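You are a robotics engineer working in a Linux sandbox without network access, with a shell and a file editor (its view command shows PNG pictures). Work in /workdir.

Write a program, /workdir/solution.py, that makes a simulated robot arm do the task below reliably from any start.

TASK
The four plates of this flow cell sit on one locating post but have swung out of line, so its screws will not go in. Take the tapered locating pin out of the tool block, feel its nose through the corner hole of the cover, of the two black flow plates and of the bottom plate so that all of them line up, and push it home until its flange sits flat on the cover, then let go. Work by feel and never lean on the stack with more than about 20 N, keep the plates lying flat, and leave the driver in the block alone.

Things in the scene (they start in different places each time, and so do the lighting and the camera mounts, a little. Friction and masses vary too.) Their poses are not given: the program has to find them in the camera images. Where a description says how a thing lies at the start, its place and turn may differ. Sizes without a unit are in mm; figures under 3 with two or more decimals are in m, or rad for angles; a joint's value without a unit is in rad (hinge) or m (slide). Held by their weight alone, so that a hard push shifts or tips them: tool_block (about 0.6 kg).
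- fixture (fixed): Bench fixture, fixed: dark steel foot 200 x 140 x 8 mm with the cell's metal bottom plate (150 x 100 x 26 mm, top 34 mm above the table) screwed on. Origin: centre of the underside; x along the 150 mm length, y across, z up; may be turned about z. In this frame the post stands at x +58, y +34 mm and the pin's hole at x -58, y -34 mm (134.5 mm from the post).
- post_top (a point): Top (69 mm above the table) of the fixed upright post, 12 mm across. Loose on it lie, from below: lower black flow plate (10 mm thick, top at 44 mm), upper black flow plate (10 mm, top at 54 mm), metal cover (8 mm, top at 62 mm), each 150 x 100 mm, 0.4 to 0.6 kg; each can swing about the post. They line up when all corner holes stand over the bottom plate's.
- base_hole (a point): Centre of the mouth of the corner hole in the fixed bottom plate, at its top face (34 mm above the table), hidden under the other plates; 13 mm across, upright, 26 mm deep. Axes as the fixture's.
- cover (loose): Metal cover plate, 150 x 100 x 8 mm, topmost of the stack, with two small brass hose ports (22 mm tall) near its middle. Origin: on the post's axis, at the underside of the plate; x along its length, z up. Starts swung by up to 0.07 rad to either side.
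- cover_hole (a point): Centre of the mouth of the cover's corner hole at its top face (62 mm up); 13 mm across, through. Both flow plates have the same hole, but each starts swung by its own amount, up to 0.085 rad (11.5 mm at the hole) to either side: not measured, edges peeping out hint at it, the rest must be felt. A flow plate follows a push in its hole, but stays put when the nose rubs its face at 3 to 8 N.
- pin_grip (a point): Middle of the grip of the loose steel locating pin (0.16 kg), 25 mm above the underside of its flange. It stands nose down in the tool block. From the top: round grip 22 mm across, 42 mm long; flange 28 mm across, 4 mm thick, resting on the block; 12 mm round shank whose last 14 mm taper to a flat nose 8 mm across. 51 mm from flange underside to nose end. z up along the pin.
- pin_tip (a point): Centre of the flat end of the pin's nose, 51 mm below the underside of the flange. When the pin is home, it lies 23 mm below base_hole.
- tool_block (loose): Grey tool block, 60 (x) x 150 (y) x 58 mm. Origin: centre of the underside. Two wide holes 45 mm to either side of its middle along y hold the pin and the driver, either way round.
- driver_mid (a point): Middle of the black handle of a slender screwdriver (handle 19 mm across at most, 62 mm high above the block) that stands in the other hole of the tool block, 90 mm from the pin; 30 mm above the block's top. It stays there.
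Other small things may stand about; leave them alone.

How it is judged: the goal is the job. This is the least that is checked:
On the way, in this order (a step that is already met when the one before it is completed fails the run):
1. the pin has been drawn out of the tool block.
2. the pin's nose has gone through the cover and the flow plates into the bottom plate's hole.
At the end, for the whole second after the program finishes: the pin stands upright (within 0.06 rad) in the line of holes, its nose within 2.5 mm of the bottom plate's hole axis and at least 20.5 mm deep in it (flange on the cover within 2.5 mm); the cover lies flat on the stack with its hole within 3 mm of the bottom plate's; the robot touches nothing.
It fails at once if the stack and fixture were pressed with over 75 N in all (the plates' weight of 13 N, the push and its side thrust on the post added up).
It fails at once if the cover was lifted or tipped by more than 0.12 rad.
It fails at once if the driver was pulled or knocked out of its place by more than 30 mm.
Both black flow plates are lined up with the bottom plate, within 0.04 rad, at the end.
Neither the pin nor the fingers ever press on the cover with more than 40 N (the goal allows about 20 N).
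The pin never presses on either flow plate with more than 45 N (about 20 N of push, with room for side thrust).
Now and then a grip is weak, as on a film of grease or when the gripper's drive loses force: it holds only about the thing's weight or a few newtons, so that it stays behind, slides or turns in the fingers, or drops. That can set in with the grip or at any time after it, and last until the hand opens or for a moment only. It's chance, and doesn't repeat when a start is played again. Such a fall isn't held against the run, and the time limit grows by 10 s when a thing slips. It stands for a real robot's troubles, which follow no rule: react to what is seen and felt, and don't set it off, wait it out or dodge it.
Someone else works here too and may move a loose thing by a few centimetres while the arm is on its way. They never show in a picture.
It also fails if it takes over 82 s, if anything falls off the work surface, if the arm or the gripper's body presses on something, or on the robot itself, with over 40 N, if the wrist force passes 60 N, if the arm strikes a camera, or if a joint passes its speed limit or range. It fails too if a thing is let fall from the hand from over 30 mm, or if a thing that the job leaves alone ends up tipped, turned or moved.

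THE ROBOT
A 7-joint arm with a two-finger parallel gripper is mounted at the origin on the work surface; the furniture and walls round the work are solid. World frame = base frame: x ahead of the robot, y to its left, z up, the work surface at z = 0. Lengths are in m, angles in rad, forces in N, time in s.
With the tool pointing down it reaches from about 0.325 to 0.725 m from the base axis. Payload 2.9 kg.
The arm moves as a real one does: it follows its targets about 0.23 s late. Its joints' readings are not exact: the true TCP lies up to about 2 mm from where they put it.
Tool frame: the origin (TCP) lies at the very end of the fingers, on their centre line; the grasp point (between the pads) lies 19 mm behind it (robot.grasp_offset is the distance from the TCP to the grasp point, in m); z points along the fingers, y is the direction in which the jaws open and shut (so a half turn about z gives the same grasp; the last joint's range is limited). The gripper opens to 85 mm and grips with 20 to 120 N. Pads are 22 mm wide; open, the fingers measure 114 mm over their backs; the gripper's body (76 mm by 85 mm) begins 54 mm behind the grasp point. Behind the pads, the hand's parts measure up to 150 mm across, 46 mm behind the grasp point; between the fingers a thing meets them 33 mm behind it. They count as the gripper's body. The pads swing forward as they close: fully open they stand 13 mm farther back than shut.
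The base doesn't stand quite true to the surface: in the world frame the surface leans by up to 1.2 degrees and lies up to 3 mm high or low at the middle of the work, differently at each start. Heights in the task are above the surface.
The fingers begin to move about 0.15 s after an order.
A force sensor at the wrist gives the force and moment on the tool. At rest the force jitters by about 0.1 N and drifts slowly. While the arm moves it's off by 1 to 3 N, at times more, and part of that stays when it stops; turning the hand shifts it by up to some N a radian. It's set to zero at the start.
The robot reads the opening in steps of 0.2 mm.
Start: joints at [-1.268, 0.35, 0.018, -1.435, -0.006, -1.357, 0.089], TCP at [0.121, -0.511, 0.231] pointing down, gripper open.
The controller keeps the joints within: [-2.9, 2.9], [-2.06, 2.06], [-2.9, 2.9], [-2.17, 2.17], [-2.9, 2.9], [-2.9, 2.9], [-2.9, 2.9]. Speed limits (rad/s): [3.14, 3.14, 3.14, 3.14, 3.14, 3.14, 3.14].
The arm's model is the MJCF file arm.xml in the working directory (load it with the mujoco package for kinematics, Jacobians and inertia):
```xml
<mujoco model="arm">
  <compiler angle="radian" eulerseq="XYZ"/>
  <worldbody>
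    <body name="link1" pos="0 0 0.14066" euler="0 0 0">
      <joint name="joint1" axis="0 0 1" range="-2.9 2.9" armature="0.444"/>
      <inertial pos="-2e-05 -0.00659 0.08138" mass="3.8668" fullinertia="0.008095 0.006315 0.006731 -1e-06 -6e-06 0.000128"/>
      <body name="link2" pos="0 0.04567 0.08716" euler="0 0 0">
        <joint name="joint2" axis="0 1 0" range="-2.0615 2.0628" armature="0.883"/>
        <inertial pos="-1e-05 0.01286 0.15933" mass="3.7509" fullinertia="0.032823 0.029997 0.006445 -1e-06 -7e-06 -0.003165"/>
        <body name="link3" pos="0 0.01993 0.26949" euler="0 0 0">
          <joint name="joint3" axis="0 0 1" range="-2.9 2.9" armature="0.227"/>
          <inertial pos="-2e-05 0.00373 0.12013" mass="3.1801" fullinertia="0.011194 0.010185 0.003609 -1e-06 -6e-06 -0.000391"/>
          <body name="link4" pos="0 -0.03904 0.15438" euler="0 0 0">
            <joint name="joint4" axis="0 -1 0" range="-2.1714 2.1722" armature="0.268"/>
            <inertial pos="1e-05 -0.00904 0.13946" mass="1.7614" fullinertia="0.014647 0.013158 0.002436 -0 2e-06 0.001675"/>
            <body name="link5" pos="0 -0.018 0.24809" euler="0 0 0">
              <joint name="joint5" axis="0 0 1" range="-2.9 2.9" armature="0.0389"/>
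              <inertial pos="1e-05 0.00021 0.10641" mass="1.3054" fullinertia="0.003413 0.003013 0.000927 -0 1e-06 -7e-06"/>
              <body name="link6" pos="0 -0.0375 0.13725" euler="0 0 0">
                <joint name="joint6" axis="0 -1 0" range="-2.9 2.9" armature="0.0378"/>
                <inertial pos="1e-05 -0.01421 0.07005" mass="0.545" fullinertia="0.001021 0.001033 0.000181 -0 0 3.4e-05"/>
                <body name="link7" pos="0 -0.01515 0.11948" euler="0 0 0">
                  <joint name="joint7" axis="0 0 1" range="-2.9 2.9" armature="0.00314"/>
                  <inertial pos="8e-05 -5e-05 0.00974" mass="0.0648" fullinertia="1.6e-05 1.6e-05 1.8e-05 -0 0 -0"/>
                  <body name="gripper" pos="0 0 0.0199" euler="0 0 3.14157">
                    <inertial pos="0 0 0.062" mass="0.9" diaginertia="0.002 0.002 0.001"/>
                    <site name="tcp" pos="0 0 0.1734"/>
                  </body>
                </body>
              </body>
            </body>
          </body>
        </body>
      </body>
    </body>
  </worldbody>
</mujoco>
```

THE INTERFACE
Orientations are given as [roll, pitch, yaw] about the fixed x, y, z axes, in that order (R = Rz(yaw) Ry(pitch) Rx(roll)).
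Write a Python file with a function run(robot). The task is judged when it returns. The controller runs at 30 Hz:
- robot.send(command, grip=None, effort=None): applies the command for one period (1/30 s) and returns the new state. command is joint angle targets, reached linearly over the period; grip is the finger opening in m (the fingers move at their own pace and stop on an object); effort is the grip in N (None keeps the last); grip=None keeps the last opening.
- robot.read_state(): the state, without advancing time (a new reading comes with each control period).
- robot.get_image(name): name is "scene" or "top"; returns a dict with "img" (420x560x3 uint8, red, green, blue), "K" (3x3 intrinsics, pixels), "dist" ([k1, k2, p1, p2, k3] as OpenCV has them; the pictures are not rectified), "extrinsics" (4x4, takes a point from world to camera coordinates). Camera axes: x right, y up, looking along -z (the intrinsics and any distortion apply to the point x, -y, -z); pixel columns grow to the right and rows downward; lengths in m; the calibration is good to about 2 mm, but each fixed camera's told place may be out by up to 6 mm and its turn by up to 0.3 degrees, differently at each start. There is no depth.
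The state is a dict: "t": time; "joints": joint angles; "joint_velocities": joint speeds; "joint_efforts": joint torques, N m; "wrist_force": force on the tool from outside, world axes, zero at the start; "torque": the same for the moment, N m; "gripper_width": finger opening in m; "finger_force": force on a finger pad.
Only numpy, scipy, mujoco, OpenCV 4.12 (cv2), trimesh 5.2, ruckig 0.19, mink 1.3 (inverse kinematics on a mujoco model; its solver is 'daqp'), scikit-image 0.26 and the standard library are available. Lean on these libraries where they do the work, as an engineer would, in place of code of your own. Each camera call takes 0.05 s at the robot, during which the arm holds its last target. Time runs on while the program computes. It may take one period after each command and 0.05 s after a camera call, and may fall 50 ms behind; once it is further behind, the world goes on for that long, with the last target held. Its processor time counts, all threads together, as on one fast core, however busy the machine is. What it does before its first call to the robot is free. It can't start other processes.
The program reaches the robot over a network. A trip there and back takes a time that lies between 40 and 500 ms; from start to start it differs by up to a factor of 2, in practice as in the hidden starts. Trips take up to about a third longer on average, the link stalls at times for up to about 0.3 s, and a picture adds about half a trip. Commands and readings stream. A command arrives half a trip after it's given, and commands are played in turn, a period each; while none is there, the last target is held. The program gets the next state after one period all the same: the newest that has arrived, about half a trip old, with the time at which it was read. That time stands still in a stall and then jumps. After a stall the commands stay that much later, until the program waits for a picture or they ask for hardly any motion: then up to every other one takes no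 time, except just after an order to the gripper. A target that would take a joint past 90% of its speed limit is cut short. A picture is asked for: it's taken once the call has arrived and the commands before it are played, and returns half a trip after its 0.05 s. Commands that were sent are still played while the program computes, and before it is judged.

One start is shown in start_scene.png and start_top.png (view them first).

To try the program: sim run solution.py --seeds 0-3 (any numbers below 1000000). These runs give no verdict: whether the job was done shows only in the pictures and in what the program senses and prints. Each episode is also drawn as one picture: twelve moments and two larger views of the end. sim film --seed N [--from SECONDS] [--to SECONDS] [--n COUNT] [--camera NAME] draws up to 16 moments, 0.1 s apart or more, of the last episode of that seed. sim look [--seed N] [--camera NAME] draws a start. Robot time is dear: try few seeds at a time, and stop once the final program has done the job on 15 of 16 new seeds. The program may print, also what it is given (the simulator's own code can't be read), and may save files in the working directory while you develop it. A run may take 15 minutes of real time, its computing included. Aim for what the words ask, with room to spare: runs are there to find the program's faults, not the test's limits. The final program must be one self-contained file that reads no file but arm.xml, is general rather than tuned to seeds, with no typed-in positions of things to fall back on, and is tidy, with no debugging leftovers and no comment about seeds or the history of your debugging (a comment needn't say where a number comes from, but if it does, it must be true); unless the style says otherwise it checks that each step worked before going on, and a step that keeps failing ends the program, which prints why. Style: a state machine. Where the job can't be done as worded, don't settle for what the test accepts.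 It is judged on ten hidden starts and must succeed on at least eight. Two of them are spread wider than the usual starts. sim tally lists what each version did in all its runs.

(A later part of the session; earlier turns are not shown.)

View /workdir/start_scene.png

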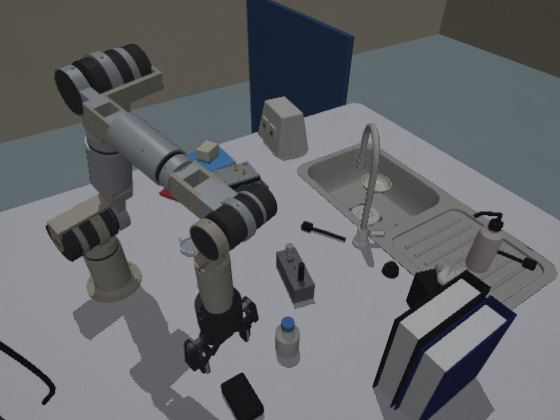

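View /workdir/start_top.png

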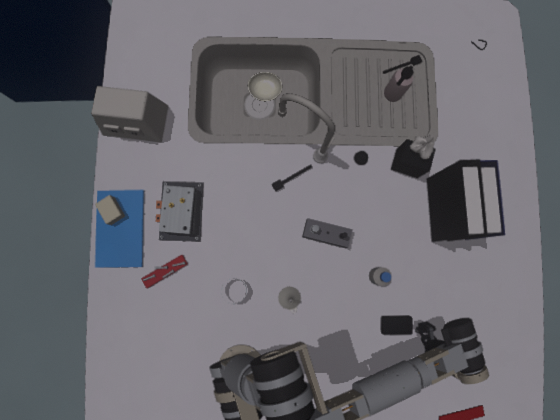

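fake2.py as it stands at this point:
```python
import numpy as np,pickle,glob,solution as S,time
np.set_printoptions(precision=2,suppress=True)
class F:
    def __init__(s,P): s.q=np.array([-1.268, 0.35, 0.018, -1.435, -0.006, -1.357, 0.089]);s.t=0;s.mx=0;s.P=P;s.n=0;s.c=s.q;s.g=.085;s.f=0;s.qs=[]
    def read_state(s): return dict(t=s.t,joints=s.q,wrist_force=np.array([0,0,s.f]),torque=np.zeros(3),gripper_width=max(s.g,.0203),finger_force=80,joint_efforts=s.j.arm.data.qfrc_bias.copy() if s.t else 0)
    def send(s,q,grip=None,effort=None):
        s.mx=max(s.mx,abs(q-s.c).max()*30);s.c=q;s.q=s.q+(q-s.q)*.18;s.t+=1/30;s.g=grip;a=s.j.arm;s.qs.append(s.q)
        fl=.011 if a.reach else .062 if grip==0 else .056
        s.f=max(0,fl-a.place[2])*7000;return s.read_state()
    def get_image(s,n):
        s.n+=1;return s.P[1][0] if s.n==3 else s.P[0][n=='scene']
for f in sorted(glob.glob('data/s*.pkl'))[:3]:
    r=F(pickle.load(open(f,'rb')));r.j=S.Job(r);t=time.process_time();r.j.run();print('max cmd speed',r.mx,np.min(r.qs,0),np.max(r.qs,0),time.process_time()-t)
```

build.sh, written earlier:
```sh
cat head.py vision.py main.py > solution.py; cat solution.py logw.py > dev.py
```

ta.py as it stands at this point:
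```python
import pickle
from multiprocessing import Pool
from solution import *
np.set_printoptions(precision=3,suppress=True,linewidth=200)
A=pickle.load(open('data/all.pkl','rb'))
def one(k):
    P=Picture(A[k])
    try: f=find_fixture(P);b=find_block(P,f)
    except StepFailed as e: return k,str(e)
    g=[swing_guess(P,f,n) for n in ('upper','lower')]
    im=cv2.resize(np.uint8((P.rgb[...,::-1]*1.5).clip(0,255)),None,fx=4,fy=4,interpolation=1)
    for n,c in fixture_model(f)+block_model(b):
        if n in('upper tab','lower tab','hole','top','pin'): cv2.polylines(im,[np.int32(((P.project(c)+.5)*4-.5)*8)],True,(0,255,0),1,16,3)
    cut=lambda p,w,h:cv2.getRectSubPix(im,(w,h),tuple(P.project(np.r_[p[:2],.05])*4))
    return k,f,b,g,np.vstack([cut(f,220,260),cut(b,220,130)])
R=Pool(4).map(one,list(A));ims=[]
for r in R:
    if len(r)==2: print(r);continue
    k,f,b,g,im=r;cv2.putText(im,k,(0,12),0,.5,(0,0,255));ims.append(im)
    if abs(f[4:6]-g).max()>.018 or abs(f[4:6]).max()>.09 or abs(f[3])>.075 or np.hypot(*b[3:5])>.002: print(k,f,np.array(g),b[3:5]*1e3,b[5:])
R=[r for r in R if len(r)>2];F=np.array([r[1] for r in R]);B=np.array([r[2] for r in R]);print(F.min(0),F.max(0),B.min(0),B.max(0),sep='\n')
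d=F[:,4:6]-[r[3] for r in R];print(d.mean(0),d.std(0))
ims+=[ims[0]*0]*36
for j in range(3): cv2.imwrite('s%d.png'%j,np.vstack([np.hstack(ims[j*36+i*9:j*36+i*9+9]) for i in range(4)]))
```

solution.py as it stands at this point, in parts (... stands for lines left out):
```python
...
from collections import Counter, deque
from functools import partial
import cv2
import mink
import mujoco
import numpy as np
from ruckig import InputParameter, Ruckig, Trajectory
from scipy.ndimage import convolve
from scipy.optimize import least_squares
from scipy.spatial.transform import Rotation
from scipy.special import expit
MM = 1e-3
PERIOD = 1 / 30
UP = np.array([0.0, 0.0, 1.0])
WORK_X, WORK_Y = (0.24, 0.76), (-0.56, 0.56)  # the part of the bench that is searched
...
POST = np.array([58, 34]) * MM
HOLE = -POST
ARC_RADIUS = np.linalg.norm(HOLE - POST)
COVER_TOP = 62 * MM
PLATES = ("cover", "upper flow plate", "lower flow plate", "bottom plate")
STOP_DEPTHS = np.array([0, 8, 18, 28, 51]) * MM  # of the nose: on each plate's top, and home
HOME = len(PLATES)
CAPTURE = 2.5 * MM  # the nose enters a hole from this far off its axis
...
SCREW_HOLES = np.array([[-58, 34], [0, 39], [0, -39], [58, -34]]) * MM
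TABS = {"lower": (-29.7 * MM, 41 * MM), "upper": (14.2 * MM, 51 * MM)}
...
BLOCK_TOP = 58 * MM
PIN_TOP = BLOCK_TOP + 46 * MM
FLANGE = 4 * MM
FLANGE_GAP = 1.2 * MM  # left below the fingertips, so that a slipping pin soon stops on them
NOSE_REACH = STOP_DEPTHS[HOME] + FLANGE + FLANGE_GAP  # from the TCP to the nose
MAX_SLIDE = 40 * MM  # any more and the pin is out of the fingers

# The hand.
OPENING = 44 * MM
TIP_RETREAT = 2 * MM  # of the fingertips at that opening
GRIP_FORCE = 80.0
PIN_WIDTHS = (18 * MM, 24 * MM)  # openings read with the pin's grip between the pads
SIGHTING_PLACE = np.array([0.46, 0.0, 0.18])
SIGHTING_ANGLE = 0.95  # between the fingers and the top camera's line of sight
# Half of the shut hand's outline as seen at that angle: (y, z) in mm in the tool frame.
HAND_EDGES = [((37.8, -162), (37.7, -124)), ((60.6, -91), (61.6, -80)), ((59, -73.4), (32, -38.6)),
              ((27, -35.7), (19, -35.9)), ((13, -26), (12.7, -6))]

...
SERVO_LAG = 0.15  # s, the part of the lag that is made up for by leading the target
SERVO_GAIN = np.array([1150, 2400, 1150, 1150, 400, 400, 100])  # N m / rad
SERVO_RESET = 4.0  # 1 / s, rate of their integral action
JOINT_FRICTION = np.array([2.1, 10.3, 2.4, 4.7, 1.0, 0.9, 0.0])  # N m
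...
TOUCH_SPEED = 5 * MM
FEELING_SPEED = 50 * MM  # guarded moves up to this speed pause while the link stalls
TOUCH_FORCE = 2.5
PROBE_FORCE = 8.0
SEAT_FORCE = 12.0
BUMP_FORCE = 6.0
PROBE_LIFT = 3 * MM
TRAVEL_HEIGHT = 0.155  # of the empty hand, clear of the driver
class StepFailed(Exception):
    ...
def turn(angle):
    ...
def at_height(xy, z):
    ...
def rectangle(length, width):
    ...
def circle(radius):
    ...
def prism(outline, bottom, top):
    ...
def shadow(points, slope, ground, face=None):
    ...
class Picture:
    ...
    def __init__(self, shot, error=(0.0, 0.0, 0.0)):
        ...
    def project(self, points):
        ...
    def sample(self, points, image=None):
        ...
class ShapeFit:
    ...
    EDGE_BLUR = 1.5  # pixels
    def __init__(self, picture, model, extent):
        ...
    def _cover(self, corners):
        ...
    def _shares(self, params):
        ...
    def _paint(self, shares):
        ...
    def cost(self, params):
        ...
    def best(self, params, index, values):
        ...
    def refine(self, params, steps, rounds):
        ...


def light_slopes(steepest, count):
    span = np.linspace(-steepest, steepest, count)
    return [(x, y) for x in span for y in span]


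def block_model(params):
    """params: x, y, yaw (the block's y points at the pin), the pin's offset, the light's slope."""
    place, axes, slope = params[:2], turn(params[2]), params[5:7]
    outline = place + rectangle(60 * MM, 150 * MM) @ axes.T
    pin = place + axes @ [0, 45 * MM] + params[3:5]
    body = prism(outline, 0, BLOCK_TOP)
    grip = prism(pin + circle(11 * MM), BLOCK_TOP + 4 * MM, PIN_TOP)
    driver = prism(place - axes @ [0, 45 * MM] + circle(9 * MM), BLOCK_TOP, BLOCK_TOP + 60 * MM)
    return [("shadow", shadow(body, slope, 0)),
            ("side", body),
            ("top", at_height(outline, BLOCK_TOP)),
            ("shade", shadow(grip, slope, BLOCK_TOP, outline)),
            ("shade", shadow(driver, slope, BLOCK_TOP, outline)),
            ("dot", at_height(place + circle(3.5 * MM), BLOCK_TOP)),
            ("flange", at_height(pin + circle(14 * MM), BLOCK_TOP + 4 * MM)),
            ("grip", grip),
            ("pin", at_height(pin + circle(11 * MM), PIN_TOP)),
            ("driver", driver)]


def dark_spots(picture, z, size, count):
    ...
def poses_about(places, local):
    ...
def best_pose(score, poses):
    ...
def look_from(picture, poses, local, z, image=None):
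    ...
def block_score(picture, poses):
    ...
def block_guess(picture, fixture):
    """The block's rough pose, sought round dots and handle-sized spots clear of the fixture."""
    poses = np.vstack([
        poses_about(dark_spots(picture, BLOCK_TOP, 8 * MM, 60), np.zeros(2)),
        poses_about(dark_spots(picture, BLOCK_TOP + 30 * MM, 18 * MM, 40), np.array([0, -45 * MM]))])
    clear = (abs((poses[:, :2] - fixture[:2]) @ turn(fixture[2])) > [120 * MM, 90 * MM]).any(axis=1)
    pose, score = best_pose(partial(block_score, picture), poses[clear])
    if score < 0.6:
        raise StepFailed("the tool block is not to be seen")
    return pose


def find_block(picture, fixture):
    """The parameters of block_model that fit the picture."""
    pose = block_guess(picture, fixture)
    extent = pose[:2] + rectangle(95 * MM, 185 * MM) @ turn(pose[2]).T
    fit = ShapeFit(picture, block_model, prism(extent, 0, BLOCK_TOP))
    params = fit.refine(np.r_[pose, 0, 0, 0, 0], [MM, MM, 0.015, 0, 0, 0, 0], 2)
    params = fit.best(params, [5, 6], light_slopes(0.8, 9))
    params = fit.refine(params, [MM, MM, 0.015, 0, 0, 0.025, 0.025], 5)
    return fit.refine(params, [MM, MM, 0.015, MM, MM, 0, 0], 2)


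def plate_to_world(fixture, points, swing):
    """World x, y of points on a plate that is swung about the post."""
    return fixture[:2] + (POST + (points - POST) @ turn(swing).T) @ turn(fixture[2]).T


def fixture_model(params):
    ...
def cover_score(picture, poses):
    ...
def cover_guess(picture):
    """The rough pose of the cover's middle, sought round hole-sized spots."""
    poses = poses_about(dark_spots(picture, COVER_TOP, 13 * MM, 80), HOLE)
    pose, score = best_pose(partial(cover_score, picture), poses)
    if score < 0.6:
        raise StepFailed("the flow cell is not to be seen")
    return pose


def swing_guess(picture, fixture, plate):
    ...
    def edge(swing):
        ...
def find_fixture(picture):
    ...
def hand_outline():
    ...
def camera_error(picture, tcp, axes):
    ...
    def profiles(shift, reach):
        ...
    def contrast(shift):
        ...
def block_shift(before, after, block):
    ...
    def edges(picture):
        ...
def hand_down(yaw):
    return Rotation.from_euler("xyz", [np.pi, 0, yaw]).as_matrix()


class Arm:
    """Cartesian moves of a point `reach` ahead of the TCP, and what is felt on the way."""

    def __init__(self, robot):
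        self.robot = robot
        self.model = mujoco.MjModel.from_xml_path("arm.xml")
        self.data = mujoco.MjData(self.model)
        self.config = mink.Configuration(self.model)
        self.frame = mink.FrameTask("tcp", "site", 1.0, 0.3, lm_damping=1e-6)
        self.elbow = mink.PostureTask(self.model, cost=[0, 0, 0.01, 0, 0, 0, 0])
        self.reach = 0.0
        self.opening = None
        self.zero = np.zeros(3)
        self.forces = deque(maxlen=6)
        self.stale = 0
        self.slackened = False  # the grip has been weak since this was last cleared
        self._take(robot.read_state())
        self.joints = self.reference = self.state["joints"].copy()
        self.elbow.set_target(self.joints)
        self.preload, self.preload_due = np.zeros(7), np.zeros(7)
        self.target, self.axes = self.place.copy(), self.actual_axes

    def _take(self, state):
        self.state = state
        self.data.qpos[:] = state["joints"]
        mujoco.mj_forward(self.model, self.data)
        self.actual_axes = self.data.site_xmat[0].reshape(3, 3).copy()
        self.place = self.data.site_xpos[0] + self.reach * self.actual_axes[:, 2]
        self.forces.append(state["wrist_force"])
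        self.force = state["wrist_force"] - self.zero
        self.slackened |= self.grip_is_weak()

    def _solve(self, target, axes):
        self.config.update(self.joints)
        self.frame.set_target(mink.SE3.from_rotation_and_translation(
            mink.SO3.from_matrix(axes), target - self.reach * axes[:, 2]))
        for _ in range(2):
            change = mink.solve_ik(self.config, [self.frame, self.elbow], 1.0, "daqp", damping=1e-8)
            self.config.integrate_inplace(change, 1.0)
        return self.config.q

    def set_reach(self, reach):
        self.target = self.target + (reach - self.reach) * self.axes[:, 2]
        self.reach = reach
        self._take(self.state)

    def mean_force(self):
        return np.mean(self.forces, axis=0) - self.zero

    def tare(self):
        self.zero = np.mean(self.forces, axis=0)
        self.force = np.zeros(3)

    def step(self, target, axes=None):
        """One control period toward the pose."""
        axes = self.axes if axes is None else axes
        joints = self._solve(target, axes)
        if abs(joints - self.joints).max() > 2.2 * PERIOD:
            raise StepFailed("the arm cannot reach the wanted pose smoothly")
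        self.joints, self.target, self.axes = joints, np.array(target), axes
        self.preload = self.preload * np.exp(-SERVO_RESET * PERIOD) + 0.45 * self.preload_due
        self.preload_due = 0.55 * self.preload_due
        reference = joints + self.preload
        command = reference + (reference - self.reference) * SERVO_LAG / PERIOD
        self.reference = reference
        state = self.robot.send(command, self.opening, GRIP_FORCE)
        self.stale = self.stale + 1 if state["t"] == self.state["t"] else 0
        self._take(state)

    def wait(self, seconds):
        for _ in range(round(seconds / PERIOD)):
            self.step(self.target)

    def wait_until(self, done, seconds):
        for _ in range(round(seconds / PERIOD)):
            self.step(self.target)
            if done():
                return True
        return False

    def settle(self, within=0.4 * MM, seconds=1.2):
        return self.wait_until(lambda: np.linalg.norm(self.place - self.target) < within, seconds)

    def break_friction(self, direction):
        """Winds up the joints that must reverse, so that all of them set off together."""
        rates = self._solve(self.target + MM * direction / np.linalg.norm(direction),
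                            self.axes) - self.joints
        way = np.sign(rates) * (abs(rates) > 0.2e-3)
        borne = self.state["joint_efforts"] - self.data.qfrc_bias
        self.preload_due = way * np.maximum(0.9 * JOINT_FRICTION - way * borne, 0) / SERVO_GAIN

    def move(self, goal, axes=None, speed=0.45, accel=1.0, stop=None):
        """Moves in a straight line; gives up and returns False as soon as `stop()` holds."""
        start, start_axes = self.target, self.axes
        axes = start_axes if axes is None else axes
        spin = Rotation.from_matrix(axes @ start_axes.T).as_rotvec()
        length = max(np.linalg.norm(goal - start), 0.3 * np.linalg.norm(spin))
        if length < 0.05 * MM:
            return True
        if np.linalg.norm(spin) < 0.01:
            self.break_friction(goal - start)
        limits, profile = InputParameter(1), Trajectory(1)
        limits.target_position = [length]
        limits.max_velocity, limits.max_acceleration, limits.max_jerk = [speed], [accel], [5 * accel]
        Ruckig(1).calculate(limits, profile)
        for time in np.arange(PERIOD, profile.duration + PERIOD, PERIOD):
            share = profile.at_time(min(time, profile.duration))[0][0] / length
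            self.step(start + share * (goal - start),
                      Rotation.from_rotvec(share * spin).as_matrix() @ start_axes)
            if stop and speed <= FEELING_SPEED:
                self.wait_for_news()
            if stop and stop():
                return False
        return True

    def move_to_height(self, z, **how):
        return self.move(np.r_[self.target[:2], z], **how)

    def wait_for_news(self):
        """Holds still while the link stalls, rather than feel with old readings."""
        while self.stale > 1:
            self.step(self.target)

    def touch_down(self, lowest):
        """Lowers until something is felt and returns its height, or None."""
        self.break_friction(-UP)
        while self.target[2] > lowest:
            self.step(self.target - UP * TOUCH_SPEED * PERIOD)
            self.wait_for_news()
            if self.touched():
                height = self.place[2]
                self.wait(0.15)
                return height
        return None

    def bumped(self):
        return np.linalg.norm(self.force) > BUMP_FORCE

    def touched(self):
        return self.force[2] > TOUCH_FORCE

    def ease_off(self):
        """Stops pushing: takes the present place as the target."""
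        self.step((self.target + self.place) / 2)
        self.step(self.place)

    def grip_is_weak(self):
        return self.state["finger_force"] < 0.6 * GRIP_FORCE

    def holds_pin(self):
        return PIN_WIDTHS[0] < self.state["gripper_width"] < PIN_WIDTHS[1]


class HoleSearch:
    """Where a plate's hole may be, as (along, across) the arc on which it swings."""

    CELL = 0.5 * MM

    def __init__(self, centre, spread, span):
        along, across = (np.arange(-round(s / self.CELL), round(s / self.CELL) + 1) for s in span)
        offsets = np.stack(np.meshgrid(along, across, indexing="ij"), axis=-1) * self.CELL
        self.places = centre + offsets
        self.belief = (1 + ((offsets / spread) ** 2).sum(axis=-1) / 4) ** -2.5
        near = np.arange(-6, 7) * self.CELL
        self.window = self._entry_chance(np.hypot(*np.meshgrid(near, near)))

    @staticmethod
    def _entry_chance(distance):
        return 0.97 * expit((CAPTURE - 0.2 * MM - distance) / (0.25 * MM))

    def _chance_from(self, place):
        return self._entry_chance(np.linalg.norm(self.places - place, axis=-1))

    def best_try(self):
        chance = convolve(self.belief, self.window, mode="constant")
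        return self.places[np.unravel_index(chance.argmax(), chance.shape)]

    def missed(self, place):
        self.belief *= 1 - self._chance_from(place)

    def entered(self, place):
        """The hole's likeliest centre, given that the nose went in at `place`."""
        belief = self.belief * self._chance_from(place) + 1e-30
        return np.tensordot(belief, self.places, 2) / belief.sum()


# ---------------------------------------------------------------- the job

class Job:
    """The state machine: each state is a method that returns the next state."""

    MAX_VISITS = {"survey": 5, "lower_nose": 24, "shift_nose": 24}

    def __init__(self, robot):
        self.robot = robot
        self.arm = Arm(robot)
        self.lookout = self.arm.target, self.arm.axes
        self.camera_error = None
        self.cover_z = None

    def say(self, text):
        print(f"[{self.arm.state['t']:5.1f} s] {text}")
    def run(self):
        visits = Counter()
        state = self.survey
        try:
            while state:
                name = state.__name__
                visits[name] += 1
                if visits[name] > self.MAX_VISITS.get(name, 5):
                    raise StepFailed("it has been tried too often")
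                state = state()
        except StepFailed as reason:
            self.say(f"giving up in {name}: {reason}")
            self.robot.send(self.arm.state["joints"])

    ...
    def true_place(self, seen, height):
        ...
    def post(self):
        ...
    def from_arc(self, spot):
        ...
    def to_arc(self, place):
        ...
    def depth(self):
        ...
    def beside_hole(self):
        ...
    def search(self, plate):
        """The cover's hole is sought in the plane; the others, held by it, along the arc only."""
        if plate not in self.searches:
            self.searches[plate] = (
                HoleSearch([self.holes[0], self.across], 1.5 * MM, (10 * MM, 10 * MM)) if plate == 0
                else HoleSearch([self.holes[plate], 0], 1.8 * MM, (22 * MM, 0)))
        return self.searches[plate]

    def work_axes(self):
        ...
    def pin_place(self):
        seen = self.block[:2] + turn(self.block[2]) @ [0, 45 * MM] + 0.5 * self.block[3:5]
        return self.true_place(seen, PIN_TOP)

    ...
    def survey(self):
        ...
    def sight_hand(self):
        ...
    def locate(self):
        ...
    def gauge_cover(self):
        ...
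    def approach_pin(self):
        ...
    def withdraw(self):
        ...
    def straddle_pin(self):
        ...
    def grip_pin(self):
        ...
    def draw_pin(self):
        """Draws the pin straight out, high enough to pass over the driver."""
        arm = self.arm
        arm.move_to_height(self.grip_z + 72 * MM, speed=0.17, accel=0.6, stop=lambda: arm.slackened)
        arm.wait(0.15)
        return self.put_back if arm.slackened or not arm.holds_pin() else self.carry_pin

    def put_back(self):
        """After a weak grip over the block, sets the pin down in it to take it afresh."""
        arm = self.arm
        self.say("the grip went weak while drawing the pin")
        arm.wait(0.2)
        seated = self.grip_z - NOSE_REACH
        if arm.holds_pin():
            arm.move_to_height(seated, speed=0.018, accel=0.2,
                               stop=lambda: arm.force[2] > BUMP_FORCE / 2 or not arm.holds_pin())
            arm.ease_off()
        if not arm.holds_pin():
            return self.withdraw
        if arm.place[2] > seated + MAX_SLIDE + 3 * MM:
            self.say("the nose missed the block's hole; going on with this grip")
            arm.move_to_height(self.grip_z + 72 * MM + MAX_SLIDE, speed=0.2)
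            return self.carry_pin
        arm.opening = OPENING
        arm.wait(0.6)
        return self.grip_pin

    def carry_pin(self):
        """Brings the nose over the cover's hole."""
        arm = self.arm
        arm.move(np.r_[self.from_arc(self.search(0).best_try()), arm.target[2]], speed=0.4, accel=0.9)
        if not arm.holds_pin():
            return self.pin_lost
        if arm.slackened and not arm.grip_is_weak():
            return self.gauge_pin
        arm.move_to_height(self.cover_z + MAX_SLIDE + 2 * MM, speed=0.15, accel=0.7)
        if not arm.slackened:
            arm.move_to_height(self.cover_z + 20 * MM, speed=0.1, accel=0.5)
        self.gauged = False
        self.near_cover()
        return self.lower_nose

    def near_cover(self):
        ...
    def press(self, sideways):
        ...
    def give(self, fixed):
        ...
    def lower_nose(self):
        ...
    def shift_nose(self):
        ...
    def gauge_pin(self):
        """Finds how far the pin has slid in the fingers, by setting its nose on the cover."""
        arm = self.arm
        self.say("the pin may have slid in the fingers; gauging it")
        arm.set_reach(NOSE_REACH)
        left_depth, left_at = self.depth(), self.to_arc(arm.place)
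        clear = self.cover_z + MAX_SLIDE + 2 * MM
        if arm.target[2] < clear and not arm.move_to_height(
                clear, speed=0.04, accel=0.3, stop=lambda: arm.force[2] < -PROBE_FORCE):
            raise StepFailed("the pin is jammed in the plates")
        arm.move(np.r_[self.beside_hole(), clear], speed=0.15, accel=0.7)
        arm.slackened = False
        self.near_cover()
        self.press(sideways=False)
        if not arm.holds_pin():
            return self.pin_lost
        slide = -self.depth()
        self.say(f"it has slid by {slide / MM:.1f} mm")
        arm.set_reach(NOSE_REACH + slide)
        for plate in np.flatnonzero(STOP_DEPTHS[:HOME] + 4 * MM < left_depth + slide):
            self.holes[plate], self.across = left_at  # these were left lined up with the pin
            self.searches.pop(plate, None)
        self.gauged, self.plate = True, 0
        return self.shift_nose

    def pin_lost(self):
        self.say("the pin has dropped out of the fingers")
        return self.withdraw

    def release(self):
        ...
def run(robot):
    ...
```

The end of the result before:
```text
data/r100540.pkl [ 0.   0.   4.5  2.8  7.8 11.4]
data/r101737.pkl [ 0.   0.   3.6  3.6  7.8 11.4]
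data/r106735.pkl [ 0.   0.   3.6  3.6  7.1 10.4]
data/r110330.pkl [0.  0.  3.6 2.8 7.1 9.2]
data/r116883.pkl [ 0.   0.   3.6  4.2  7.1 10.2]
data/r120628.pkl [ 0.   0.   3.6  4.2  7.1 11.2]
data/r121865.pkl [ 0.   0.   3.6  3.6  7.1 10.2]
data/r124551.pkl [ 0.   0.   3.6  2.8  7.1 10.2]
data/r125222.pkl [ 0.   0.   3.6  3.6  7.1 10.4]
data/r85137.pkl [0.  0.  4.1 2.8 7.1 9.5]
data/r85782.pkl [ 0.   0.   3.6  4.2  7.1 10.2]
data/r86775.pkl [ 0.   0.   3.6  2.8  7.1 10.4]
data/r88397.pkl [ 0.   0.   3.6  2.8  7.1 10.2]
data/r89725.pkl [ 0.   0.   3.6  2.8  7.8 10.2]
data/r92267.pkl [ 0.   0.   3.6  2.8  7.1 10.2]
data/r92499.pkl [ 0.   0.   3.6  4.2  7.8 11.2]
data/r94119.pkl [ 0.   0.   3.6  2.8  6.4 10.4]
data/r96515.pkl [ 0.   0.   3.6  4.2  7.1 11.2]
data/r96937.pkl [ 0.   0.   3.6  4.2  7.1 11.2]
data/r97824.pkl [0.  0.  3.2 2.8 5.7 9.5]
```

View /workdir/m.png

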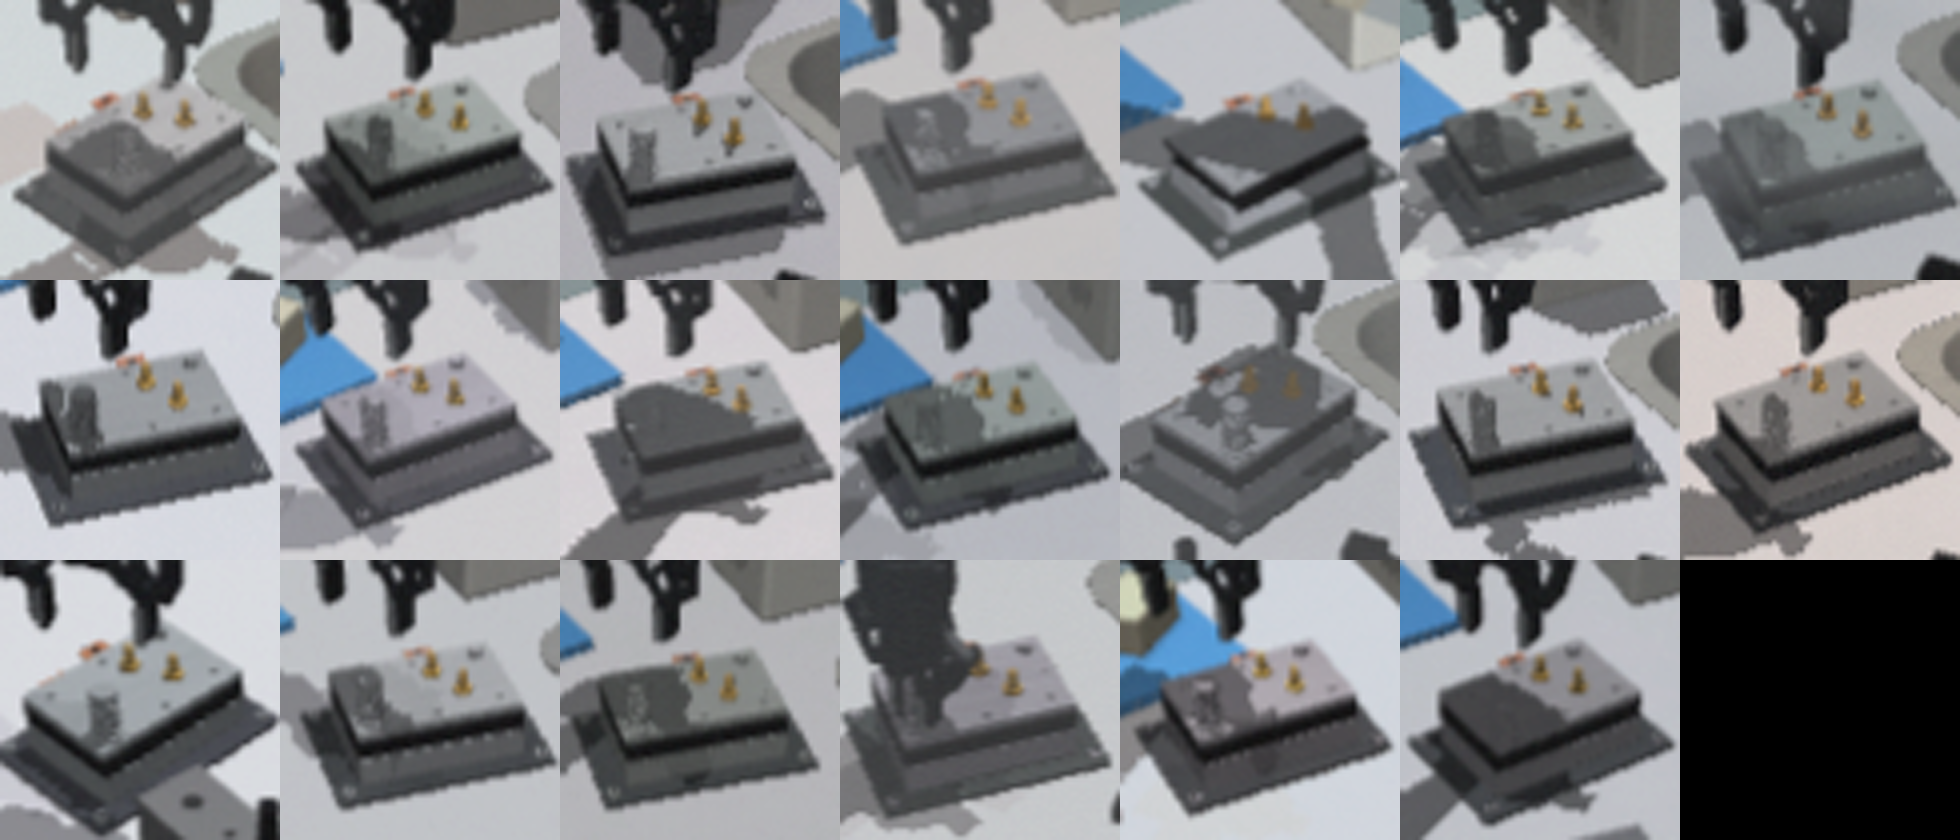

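```bash
cd /workdir; python - <<'E'
def sub(s,a,b):
    assert a in s,a
    return s.replace(a,b)
s=open('vision.py').read()
s=sub(s,'''(the block's y points at the pin), the pin's offset, the light's slope."""
    place, axes, slope = params[:2], turn(params[2]), params[5:7]''','''(the block's y points at the pin), the light's slope."""
    place, axes, slope = params[:2], turn(params[2]), params[3:5]''')
s=sub(s,"    pin = place + axes @ [0, 45 * MM] + params[3:5]\n","    pin, handle = block_holes(params)\n")
s=sub(s,"prism(place - axes @ [0, 45 * MM] + circle(9 * MM)","prism(handle + circle(9 * MM)")
s=sub(s,"def block_model(params):",'''def block_holes(block):
    """World x, y of the pin and of the driver."""
    half = turn(block[2]) @ [0, 45 * MM]
    return block[:2] + half, block[:2] - half


def block_model(params):''')
a=s.index("    params = fit.refine(np.r_[pose, 0, 0, 0, 0]");b=s.index("def plate_to_world")
s=s[:a]+'''    params = fit.refine(np.r_[pose, 0, 0], [MM, MM, 0.015, 0, 0], 2)
    params = fit.best(params, [3, 4], light_slopes(0.8, 9))
    return fit.refine(params, [MM, MM, 0.015, 0.025, 0.025], 6)


'''+s[b:]
s=sub(s,"    if score < 0.6:\n        raise StepFailed(\"the tool","    if score < 0.75:\n        raise StepFailed(\"the tool")
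open('vision.py','w').write(s)

s=open('head.py').read()
s=sub(s,"CAPTURE =","SWING_LIMIT = 14 * MM  # no hole is sought farther than this from the bottom plate's\nCAPTURE =")
s=sub(s,"PIN_WIDTHS =","WEAK_GRIP = 0.85 * GRIP_FORCE\nPIN_WIDTHS =")
open('head.py','w').write(s)

s=open('main.py').read()
s=sub(s,"< 0.6 * GRIP_FORCE","< WEAK_GRIP")
a=s.index("    def __init__(self, centre, spread, span)");b=s.index("        near = np.arange")
s=s[:a]+'''    def __init__(self, expected, spread, low, high):
        """The hole is expected within about `spread`, but may lie anywhere from low to high."""
        spans = [np.arange(a, b + self.CELL / 2, self.CELL) for a, b in zip(low, high)]
        self.places = np.stack(np.meshgrid(*spans, indexing="ij"), axis=-1)
        distance = np.linalg.norm(self.places - expected, axis=-1)
        self.belief = (1 + (distance / spread) ** 2 / 4) ** -2.5 + 0.015
'''+s[b:]
s=sub(s,"0.97 * expit","0.99 * expit")
s=sub(s,'''            self.searches[plate] = (
                HoleSearch([self.holes[0], self.across], 1.5 * MM, (10 * MM, 10 * MM)) if plate == 0
                else HoleSearch([self.holes[plate], 0], 1.8 * MM, (22 * MM, 0)))
        return self.searches[plate]
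''','''            if plate == 0:
                expected = np.array([self.holes[0], self.across])
                search = HoleSearch(expected, 1.5 * MM, expected - 9 * MM, expected + 9 * MM)
            else:
                middle = self.holes[-1]
                search = HoleSearch([self.holes[plate], 0], 1.8 * MM,
                                    [middle - SWING_LIMIT, 0], [middle + SWING_LIMIT, 0])
            self.searches[plate] = search
        return self.searches[plate]
''')
s=sub(s,'''        seen = self.block[:2] + turn(self.block[2]) @ [0, 45 * MM] + 0.5 * self.block[3:5]
        return self.true_place(seen, PIN_TOP)
''','''        return self.true_place(block_holes(self.block)[0], BLOCK_TOP)

    def carry_height(self):
        """Of the nose: over the driver if that stands near the way, else over block and stack."""
        pin, driver = block_holes(self.block)
        way = self.from_arc([self.holes[0], 0]) - pin
        nearest = pin + way * np.clip((driver - pin) @ way / (way @ way), 0, 1)
        block_top = self.grip_z - FLANGE - FLANGE_GAP
        if np.linalg.norm(driver - nearest) < 45 * MM:
            return block_top + 80 * MM
        return max(block_top, self.cover_z) + MAX_SLIDE + 2 * MM
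''')
s=sub(s,'''        """Draws the pin straight out, high enough to pass over the driver."""''','''        """Draws the pin straight out of the block."""''')
s=sub(s,'''        arm.move_to_height(self.grip_z + 72 * MM, speed=0.17, accel=0.6, stop=lambda: arm.slackened)
        arm.wait(0.15)
''','''        arm.move_to_height(self.carry_height(), speed=0.17, accel=0.7, stop=lambda: arm.slackened)
        arm.wait_until(lambda: arm.place[2] > arm.target[2] - 12 * MM, 0.6)
''')
s=sub(s,"self.grip_z + 72 * MM + MAX_SLIDE","self.carry_height() + MAX_SLIDE")
a=s.index("        arm.move_to_height(self.cover_z + MAX_SLIDE + 2 * MM, speed=0.15");b=s.index("        self.gauged = False")
s=s[:a]+'''        allowance = MAX_SLIDE + 2 * MM if arm.slackened else MAX_SLIDE / 2
        arm.move_to_height(self.cover_z + allowance, speed=0.15, accel=0.7)
'''+s[b:]
s=sub(s,"speed=0.4, accel=0.9)","speed=0.45, accel=0.9)")
s=sub(s,'''        if arm.target[2] < clear and not arm.move_to_height(
                clear, speed=0.04, accel=0.3, stop=lambda: arm.force[2] < -PROBE_FORCE):
            raise StepFailed("the pin is jammed in the plates")
''','''        if left_depth > -MAX_SLIDE and not arm.move_to_height(
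                clear, speed=0.04, accel=0.3,
                stop=lambda: arm.force[2] < -PROBE_FORCE or arm.grip_is_weak()):
            arm.ease_off()  # the pin is caught or slipping, and is better off in the holes
            return self.lower_nose
''')
s=sub(s,'''        self.say("the pin has dropped out of the fingers")
        return self.withdraw
''','''        self.arm.opening = OPENING
        self.arm.wait(0.5)
        self.arm.move_to_height(self.cover_z + 90 * MM, speed=0.15)
        raise StepFailed("the pin has dropped away from the block, and cannot be stood up again")
''')
s=sub(s,'''        self.cover_z = None

''','''        self.cover_z = None
        self.gauged = False  # the nose has been set on the cover to check its reach

''')
s=sub(s,"        self.gauged = False\n        self.near_cover()","        self.near_cover()")
s=sub(s,'{"survey": 5, "lower_nose": 24, "shift_nose": 24}','{"lower_nose": 20, "shift_nose": 20}').replace("get(name, 5)","get(name, 4)")
open('main.py','w').write(s)
s=open('ta.py').read().replace(" or np.hypot(*b[3:5])>.002","");open('ta.py','w').write(s)
E
sh build.sh; OMP_NUM_THREADS=1 python ta.py | grep -c seen;  OMP_NUM_THREADS=1 python fake2.py | tail -7; sed -n '/^class Job/,$p' solution.py
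```

```text
0
[  2.1 s] top camera is off by [5.6 0.1] mm
[  2.1 s] pin at [ 0.48 -0.27], fixture at [ 0.62  0.09 -0.25], plates swung by [ 0.02 -0.05 -0.07] rad
[  7.9 s] cover felt at z = 61.3 mm
[ 16.4 s] pin gripped
[ 30.8 s] stopped 51.9 mm deep by 11 N, 3.0 mm along the arc
[ 32.0 s] the pin is home
max cmd speed 0.9869845377279818 [-1.27  0.33  0.02 -1.62 -0.01 -1.64 -0.7 ] [ 0.19  0.61  0.02 -1.3   0.9  -0.97  0.73] 2.095818016
class Job:
    """The state machine: each state is a method that returns the next state."""

    MAX_VISITS = {"lower_nose": 20, "shift_nose": 20}

    def __init__(self, robot):
        self.robot = robot
        self.arm = Arm(robot)
        self.lookout = self.arm.target, self.arm.axes
        self.camera_error = None
        self.cover_z = None
        self.gauged = False  # the nose has been set on the cover to check its reach

    def say(self, text):
        print(f"[{self.arm.state['t']:5.1f} s] {text}")

    def run(self):
        visits = Counter()
        state = self.survey
        try:
            while state:
                name = state.__name__
                visits[name] += 1
                if visits[name] > self.MAX_VISITS.get(name, 4):
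                    raise StepFailed("it has been tried too often")
                state = state()
        except StepFailed as reason:
            self.say(f"giving up in {name}: {reason}")
            self.robot.send(self.arm.state["joints"])

    # Geometry

    def true_place(self, seen, height):
        """Corrects a place seen at a nominal height for the gauged height of the bench."""
        rise = 0.0 if self.cover_z is None else self.cover_z - COVER_TOP
        return seen + (self.eye[:2] - seen) * rise / (self.eye[2] - height)

    def post(self):
        return self.true_place(self.fixture[:2] + turn(self.fixture[2]) @ POST, COVER_TOP)

    def from_arc(self, spot):
        """World x, y of a spot (along, across) the arc; (0, 0) is the bottom plate's hole."""
        spoke = (HOLE - POST) * (1 + spot[1] / ARC_RADIUS)
        return self.post() + turn(self.fixture[2] + spot[0] / ARC_RADIUS) @ spoke

    def to_arc(self, place):
        spoke = complex(*turn(-self.fixture[2]) @ (place[:2] - self.post())) / complex(*HOLE - POST)
        return ARC_RADIUS * np.array([np.angle(spoke), abs(spoke) - 1])

    def depth(self):
        return self.cover_z - self.arm.place[2]

    def beside_hole(self):
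        """A place on the cover's bare face, near enough to its hole to be at the same height."""
        return self.from_arc([self.holes[0], self.across - 17 * MM])

    def search(self, plate):
        """The cover's hole is sought in the plane; the others, held by it, along the arc only."""
        if plate not in self.searches:
            if plate == 0:
                expected = np.array([self.holes[0], self.across])
                search = HoleSearch(expected, 1.5 * MM, expected - 9 * MM, expected + 9 * MM)
            else:
                middle = self.holes[-1]
                search = HoleSearch([self.holes[plate], 0], 1.8 * MM,
                                    [middle - SWING_LIMIT, 0], [middle + SWING_LIMIT, 0])
            self.searches[plate] = search
        return self.searches[plate]

    def work_axes(self):
        """Hand down, with the jaws along the arc: plates are then pushed by the pads' faces."""
        yaw = self.fixture[2] + np.arctan2(POST[1], POST[0])
        return hand_down((yaw + 1.0) % np.pi - 1.0)

    def pin_place(self):
        return self.true_place(block_holes(self.block)[0], BLOCK_TOP)

    def carry_height(self):
        """Of the nose: over the driver if that stands near the way, else over block and stack."""
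        pin, driver = block_holes(self.block)
        way = self.from_arc([self.holes[0], 0]) - pin
        nearest = pin + way * np.clip((driver - pin) @ way / (way @ way), 0, 1)
        block_top = self.grip_z - FLANGE - FLANGE_GAP
        if np.linalg.norm(driver - nearest) < 45 * MM:
            return block_top + 80 * MM
        return max(block_top, self.cover_z) + MAX_SLIDE + 2 * MM

    # States

    def survey(self):
        """Photographs the bench with the arm out of the way."""
        self.top_shot = self.robot.get_image("top")
        self.scene = Picture(self.robot.get_image("scene"))
        return self.sight_hand if self.camera_error is None else self.locate

    def sight_hand(self):
        """Shows the shut hand to the top camera, to learn that camera's error."""
        arm = self.arm
        ray = SIGHTING_PLACE - Picture(self.top_shot).eye
        ray /= np.linalg.norm(ray)
        jaws = np.cross(ray, [0, 1, 0])
        jaws /= np.linalg.norm(jaws)
        fingers = Rotation.from_rotvec(jaws * SIGHTING_ANGLE).apply(ray)
        arm.opening = 0.0
        arm.move(SIGHTING_PLACE, np.c_[np.cross(-jaws, fingers), -jaws, fingers])
        arm.settle(0.6 * MM)
        picture = Picture(self.robot.get_image("top"))
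        arm.wait(PERIOD)
        self.camera_error = camera_error(picture, arm.place, arm.actual_axes)
        self.say(f"top camera is off by {np.round(self.camera_error[:2] / MM, 1)} mm")
        return self.locate

    def locate(self):
        picture = Picture(self.top_shot, self.camera_error)
        self.eye = picture.eye
        self.fixture = find_fixture(picture)
        self.holes = np.r_[self.fixture[3:6], 0] * ARC_RADIUS  # each plate's, along the arc
        self.across = 0.0  # where the arc is felt to lie, from where it is seen
        self.searches = {}
        self.block = find_block(picture, self.fixture)
        self.say(f"pin at {np.round(self.pin_place(), 3)}, fixture at {np.round(self.fixture[:3], 3)}, "
                 f"plates swung by {np.round(self.fixture[3:6], 3)} rad")
        return self.gauge_cover if self.cover_z is None else self.approach_pin

    def gauge_cover(self):
        """Finds the cover's height with the fingertips, next to its corner hole."""
        arm = self.arm
        arm.move(np.r_[self.beside_hole(), TRAVEL_HEIGHT - 15 * MM], self.work_axes())
        arm.move_to_height(COVER_TOP + 13 * MM, speed=0.15)
        arm.settle(1 * MM)
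        arm.wait(0.15)
        arm.tare()
        self.cover_z = arm.touch_down(COVER_TOP - 16 * MM)
        if self.cover_z is None:
            raise StepFailed("the cover was not felt where it was seen")
        self.say(f"cover felt at z = {self.cover_z / MM:.1f} mm")
        arm.move_to_height(TRAVEL_HEIGHT, speed=0.25)
        return self.approach_pin

    def approach_pin(self):
        """Hovers over the pin and makes sure that nobody has moved the block."""
        arm = self.arm
        arm.opening = OPENING
        arm.move(np.r_[self.pin_place(), TRAVEL_HEIGHT], self.work_axes())
        arm.move_to_height(self.cover_z - COVER_TOP + PIN_TOP + 28 * MM, speed=0.15)
        arm.wait(0.2)
        if block_shift(self.scene, Picture(self.robot.get_image("scene")), self.block) > 1.5:
            self.say("the block has been moved")
            return self.withdraw
        return self.straddle_pin

    def withdraw(self):
        """Takes the open hand back to the lookout."""
        arm = self.arm
        arm.opening = OPENING
        arm.wait(0.4)
        arm.set_reach(0.0)
        arm.move_to_height(max(arm.target[2], 0.2), speed=0.25)
        arm.move(*self.lookout)
        arm.wait(0.2)
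        return self.survey

    def straddle_pin(self):
        """Lowers the open fingers round the pin until they feel the block's top."""
        arm = self.arm
        expected = self.cover_z - COVER_TOP + BLOCK_TOP - TIP_RETREAT
        doubt = 2 * MM + 0.021 * np.linalg.norm(self.pin_place() - self.from_arc([0, 0]))
        arm.wait(0.1)
        arm.tare()
        if not (arm.move_to_height(expected + 40 * MM, speed=0.03, accel=0.3, stop=arm.bumped)
                and arm.move_to_height(expected + doubt, speed=0.05, accel=0.3, stop=arm.bumped)):
            self.say("the fingers met something above the block")
            arm.move_to_height(arm.place[2] + 15 * MM)
            return self.withdraw
        height = arm.touch_down(expected - doubt - 3 * MM)
        if height is None:
            self.say("the block was not felt")
            return self.withdraw
        self.grip_z = height + TIP_RETREAT + FLANGE + FLANGE_GAP
        return self.grip_pin

    def grip_pin(self):
        """Shuts the fingers just above the flange."""
        arm = self.arm
        arm.set_reach(0.0)
        arm.move_to_height(self.grip_z, speed=0.04, accel=0.3)
        arm.settle()
        arm.tare()
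        arm.opening = 0.0
        arm.wait_until(lambda: not arm.grip_is_weak(), 0.9)
        arm.wait(0.15)
        if not arm.holds_pin():
            self.say(f"the fingers shut to {arm.state['gripper_width'] / MM:.1f} mm, not on the pin")
            return self.withdraw
        self.say("pin gripped")
        arm.set_reach(NOSE_REACH)
        arm.slackened = arm.grip_is_weak()
        return self.draw_pin

    def draw_pin(self):
        """Draws the pin straight out of the block."""
        arm = self.arm
        arm.move_to_height(self.carry_height(), speed=0.17, accel=0.7, stop=lambda: arm.slackened)
        arm.wait_until(lambda: arm.place[2] > arm.target[2] - 12 * MM, 0.6)
        return self.put_back if arm.slackened or not arm.holds_pin() else self.carry_pin

    def put_back(self):
        """After a weak grip over the block, sets the pin down in it to take it afresh."""
        arm = self.arm
        self.say("the grip went weak while drawing the pin")
        arm.wait(0.2)
        seated = self.grip_z - NOSE_REACH
        if arm.holds_pin():
            arm.move_to_height(seated, speed=0.018, accel=0.2,
                               stop=lambda: arm.force[2] > BUMP_FORCE / 2 or not arm.holds_pin())
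            arm.ease_off()
        if not arm.holds_pin():
            return self.withdraw
        if arm.place[2] > seated + MAX_SLIDE + 3 * MM:
            self.say("the nose missed the block's hole; going on with this grip")
            arm.move_to_height(self.carry_height() + MAX_SLIDE, speed=0.2)
            return self.carry_pin
        arm.opening = OPENING
        arm.wait(0.6)
        return self.grip_pin

    def carry_pin(self):
        """Brings the nose over the cover's hole."""
        arm = self.arm
        arm.move(np.r_[self.from_arc(self.search(0).best_try()), arm.target[2]], speed=0.45, accel=0.9)
        if not arm.holds_pin():
            return self.pin_lost
        if arm.slackened and not arm.grip_is_weak():
            return self.gauge_pin
        allowance = MAX_SLIDE + 2 * MM if arm.slackened else MAX_SLIDE / 2
        arm.move_to_height(self.cover_z + allowance, speed=0.15, accel=0.7)
        self.near_cover()
        return self.lower_nose

    def near_cover(self):
        """Comes down to just above the cover, ready for a pin that has slid down in the fingers."""
        arm = self.arm
        arm.wait(0.35)
        arm.tare()
        if not arm.move_to_height(self.cover_z + PROBE_LIFT, speed=0.012, accel=0.3, stop=arm.touched):
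            arm.ease_off()

    def press(self, sideways):
        """Lowers the nose until it is stopped, yielding to the holes if `sideways`."""
        arm = self.arm
        arm.break_friction(-UP)
        depths = deque(maxlen=8)
        for _ in range(round(15 / PERIOD)):
            if not arm.holds_pin():
                return
            depths.append(self.depth())
            ahead = np.searchsorted(STOP_DEPTHS[:HOME] + 2.5 * MM, depths[-1])
            gap = STOP_DEPTHS[ahead] - depths[-1]
            push = PROBE_FORCE if ahead < HOME and gap < 2 * MM else SEAT_FORCE
            if (len(depths) == depths.maxlen and depths[-1] - depths[0] < 0.15 * MM
                    and arm.mean_force()[2] > 0.8 * push):
                return
            speed = TOUCH_SPEED if gap < 4 * MM else 2 * TOUCH_SPEED
            target = arm.target - UP * speed * np.clip(1 - arm.force[2] / push, -0.5, 1) * PERIOD
            if sideways and ahead > 0:
                target[:2] += self.give(fixed=ahead == HOME)
            arm.step(target)
            arm.wait_for_news()
        raise StepFailed("the nose found nothing to stop it")

    def give(self, fixed):
        """One period's way with the side force: readily in the fixed plate, less in loose ones."""
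        arm = self.arm
        ignored, rate = (0.8, 1.5 * MM) if fixed else (1.5, 0.7 * MM)
        side = arm.force[:2]
        change = side * max(0.0, 1 - ignored / (np.linalg.norm(side) + 1e-9)) * rate * PERIOD
        lead = arm.target[:2] - arm.place[:2]
        return 0.0 if np.linalg.norm(lead) > 1.5 * MM and lead @ change > 0 else change

    def lower_nose(self):
        """Lowers the nose and tells from its depth what has stopped it."""
        arm = self.arm
        tried = self.to_arc(arm.place)
        self.press(sideways=True)
        if not arm.holds_pin():
            return self.pin_lost
        if arm.grip_is_weak():  # the push has slid the flange up to the fingertips
            arm.set_reach(NOSE_REACH - FLANGE_GAP)
            arm.slackened = False
        depth, here = self.depth(), self.to_arc(arm.place)
        self.plate = int(abs(STOP_DEPTHS - depth).argmin())
        self.say(f"stopped {depth / MM:.1f} mm deep by {arm.mean_force()[2]:.0f} N, "
                 f"{here[0] / MM:.1f} mm along the arc")
        on_stop = -1.5 * MM < depth - STOP_DEPTHS[self.plate] < 2.2 * MM
        if on_stop and self.plate == HOME:
            return self.release
        if not on_stop or arm.slackened or (self.plate == 0 and not self.gauged):
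            return self.gauge_pin
        if self.plate == 0:
            self.search(0).missed(here)
            return self.shift_nose
        if 0 in self.searches:  # how far off the cover's hole was seen holds for the others too
            self.holes += self.searches.pop(0).entered(tried)[0] - self.holes[0]
        self.across = here[1]
        self.search(self.plate).missed([here[0], 0])
        return self.shift_nose

    def shift_nose(self):
        """Lifts the nose off the face and takes it, with the plates above, to the next try."""
        arm = self.arm
        spot = self.search(self.plate).best_try() + [0, self.across if self.plate else 0]
        face = arm.place[2]
        arm.move_to_height(face + PROBE_LIFT + 2 * MM, speed=0.04, accel=0.4)
        arm.wait_until(lambda: arm.place[2] > face + 1.5 * MM, 0.6)
        if arm.move(np.r_[self.from_arc(spot), face + PROBE_LIFT], speed=0.02, accel=0.15,
                    stop=lambda: np.linalg.norm(arm.force[:2]) > SEAT_FORCE):
            arm.wait_until(lambda: abs(self.to_arc(arm.place)[0] - spot[0]) < 0.4 * MM, 1.0)
        else:
            arm.ease_off()
        return self.lower_nose

    def gauge_pin(self):
        """Finds how far the pin has slid in the fingers, by setting its nose on the cover."""
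        arm = self.arm
        self.say("the pin may have slid in the fingers; gauging it")
        arm.set_reach(NOSE_REACH)
        left_depth, left_at = self.depth(), self.to_arc(arm.place)
        clear = self.cover_z + MAX_SLIDE + 2 * MM
        if left_depth > -MAX_SLIDE and not arm.move_to_height(
                clear, speed=0.04, accel=0.3,
                stop=lambda: arm.force[2] < -PROBE_FORCE or arm.grip_is_weak()):
            arm.ease_off()  # the pin is caught or slipping, and is better off in the holes
            return self.lower_nose
        arm.move(np.r_[self.beside_hole(), clear], speed=0.15, accel=0.7)
        arm.slackened = False
        self.near_cover()
        self.press(sideways=False)
        if not arm.holds_pin():
            return self.pin_lost
        slide = -self.depth()
        self.say(f"it has slid by {slide / MM:.1f} mm")
        arm.set_reach(NOSE_REACH + slide)
        for plate in np.flatnonzero(STOP_DEPTHS[:HOME] + 4 * MM < left_depth + slide):
            self.holes[plate], self.across = left_at  # these were left lined up with the pin
            self.searches.pop(plate, None)
        self.gauged, self.plate = True, 0
        return self.shift_nose

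    def pin_lost(self):
        self.arm.opening = OPENING
        self.arm.wait(0.5)
        self.arm.move_to_height(self.cover_z + 90 * MM, speed=0.15)
        raise StepFailed("the pin has dropped away from the block, and cannot be stood up again")

    def release(self):
        """Lets go of the seated pin and leaves it."""
        arm = self.arm
        arm.ease_off()
        arm.opening = 70 * MM
        if not arm.wait_until(lambda: arm.state["gripper_width"] > 65 * MM, 2.0):
            raise StepFailed("the fingers do not open")
        arm.move(arm.target + 90 * MM * UP, speed=0.15, accel=0.5)
        arm.settle(1 * MM)
        self.say("the pin is home")
        return None


def run(robot):
    Job(robot).run()
```

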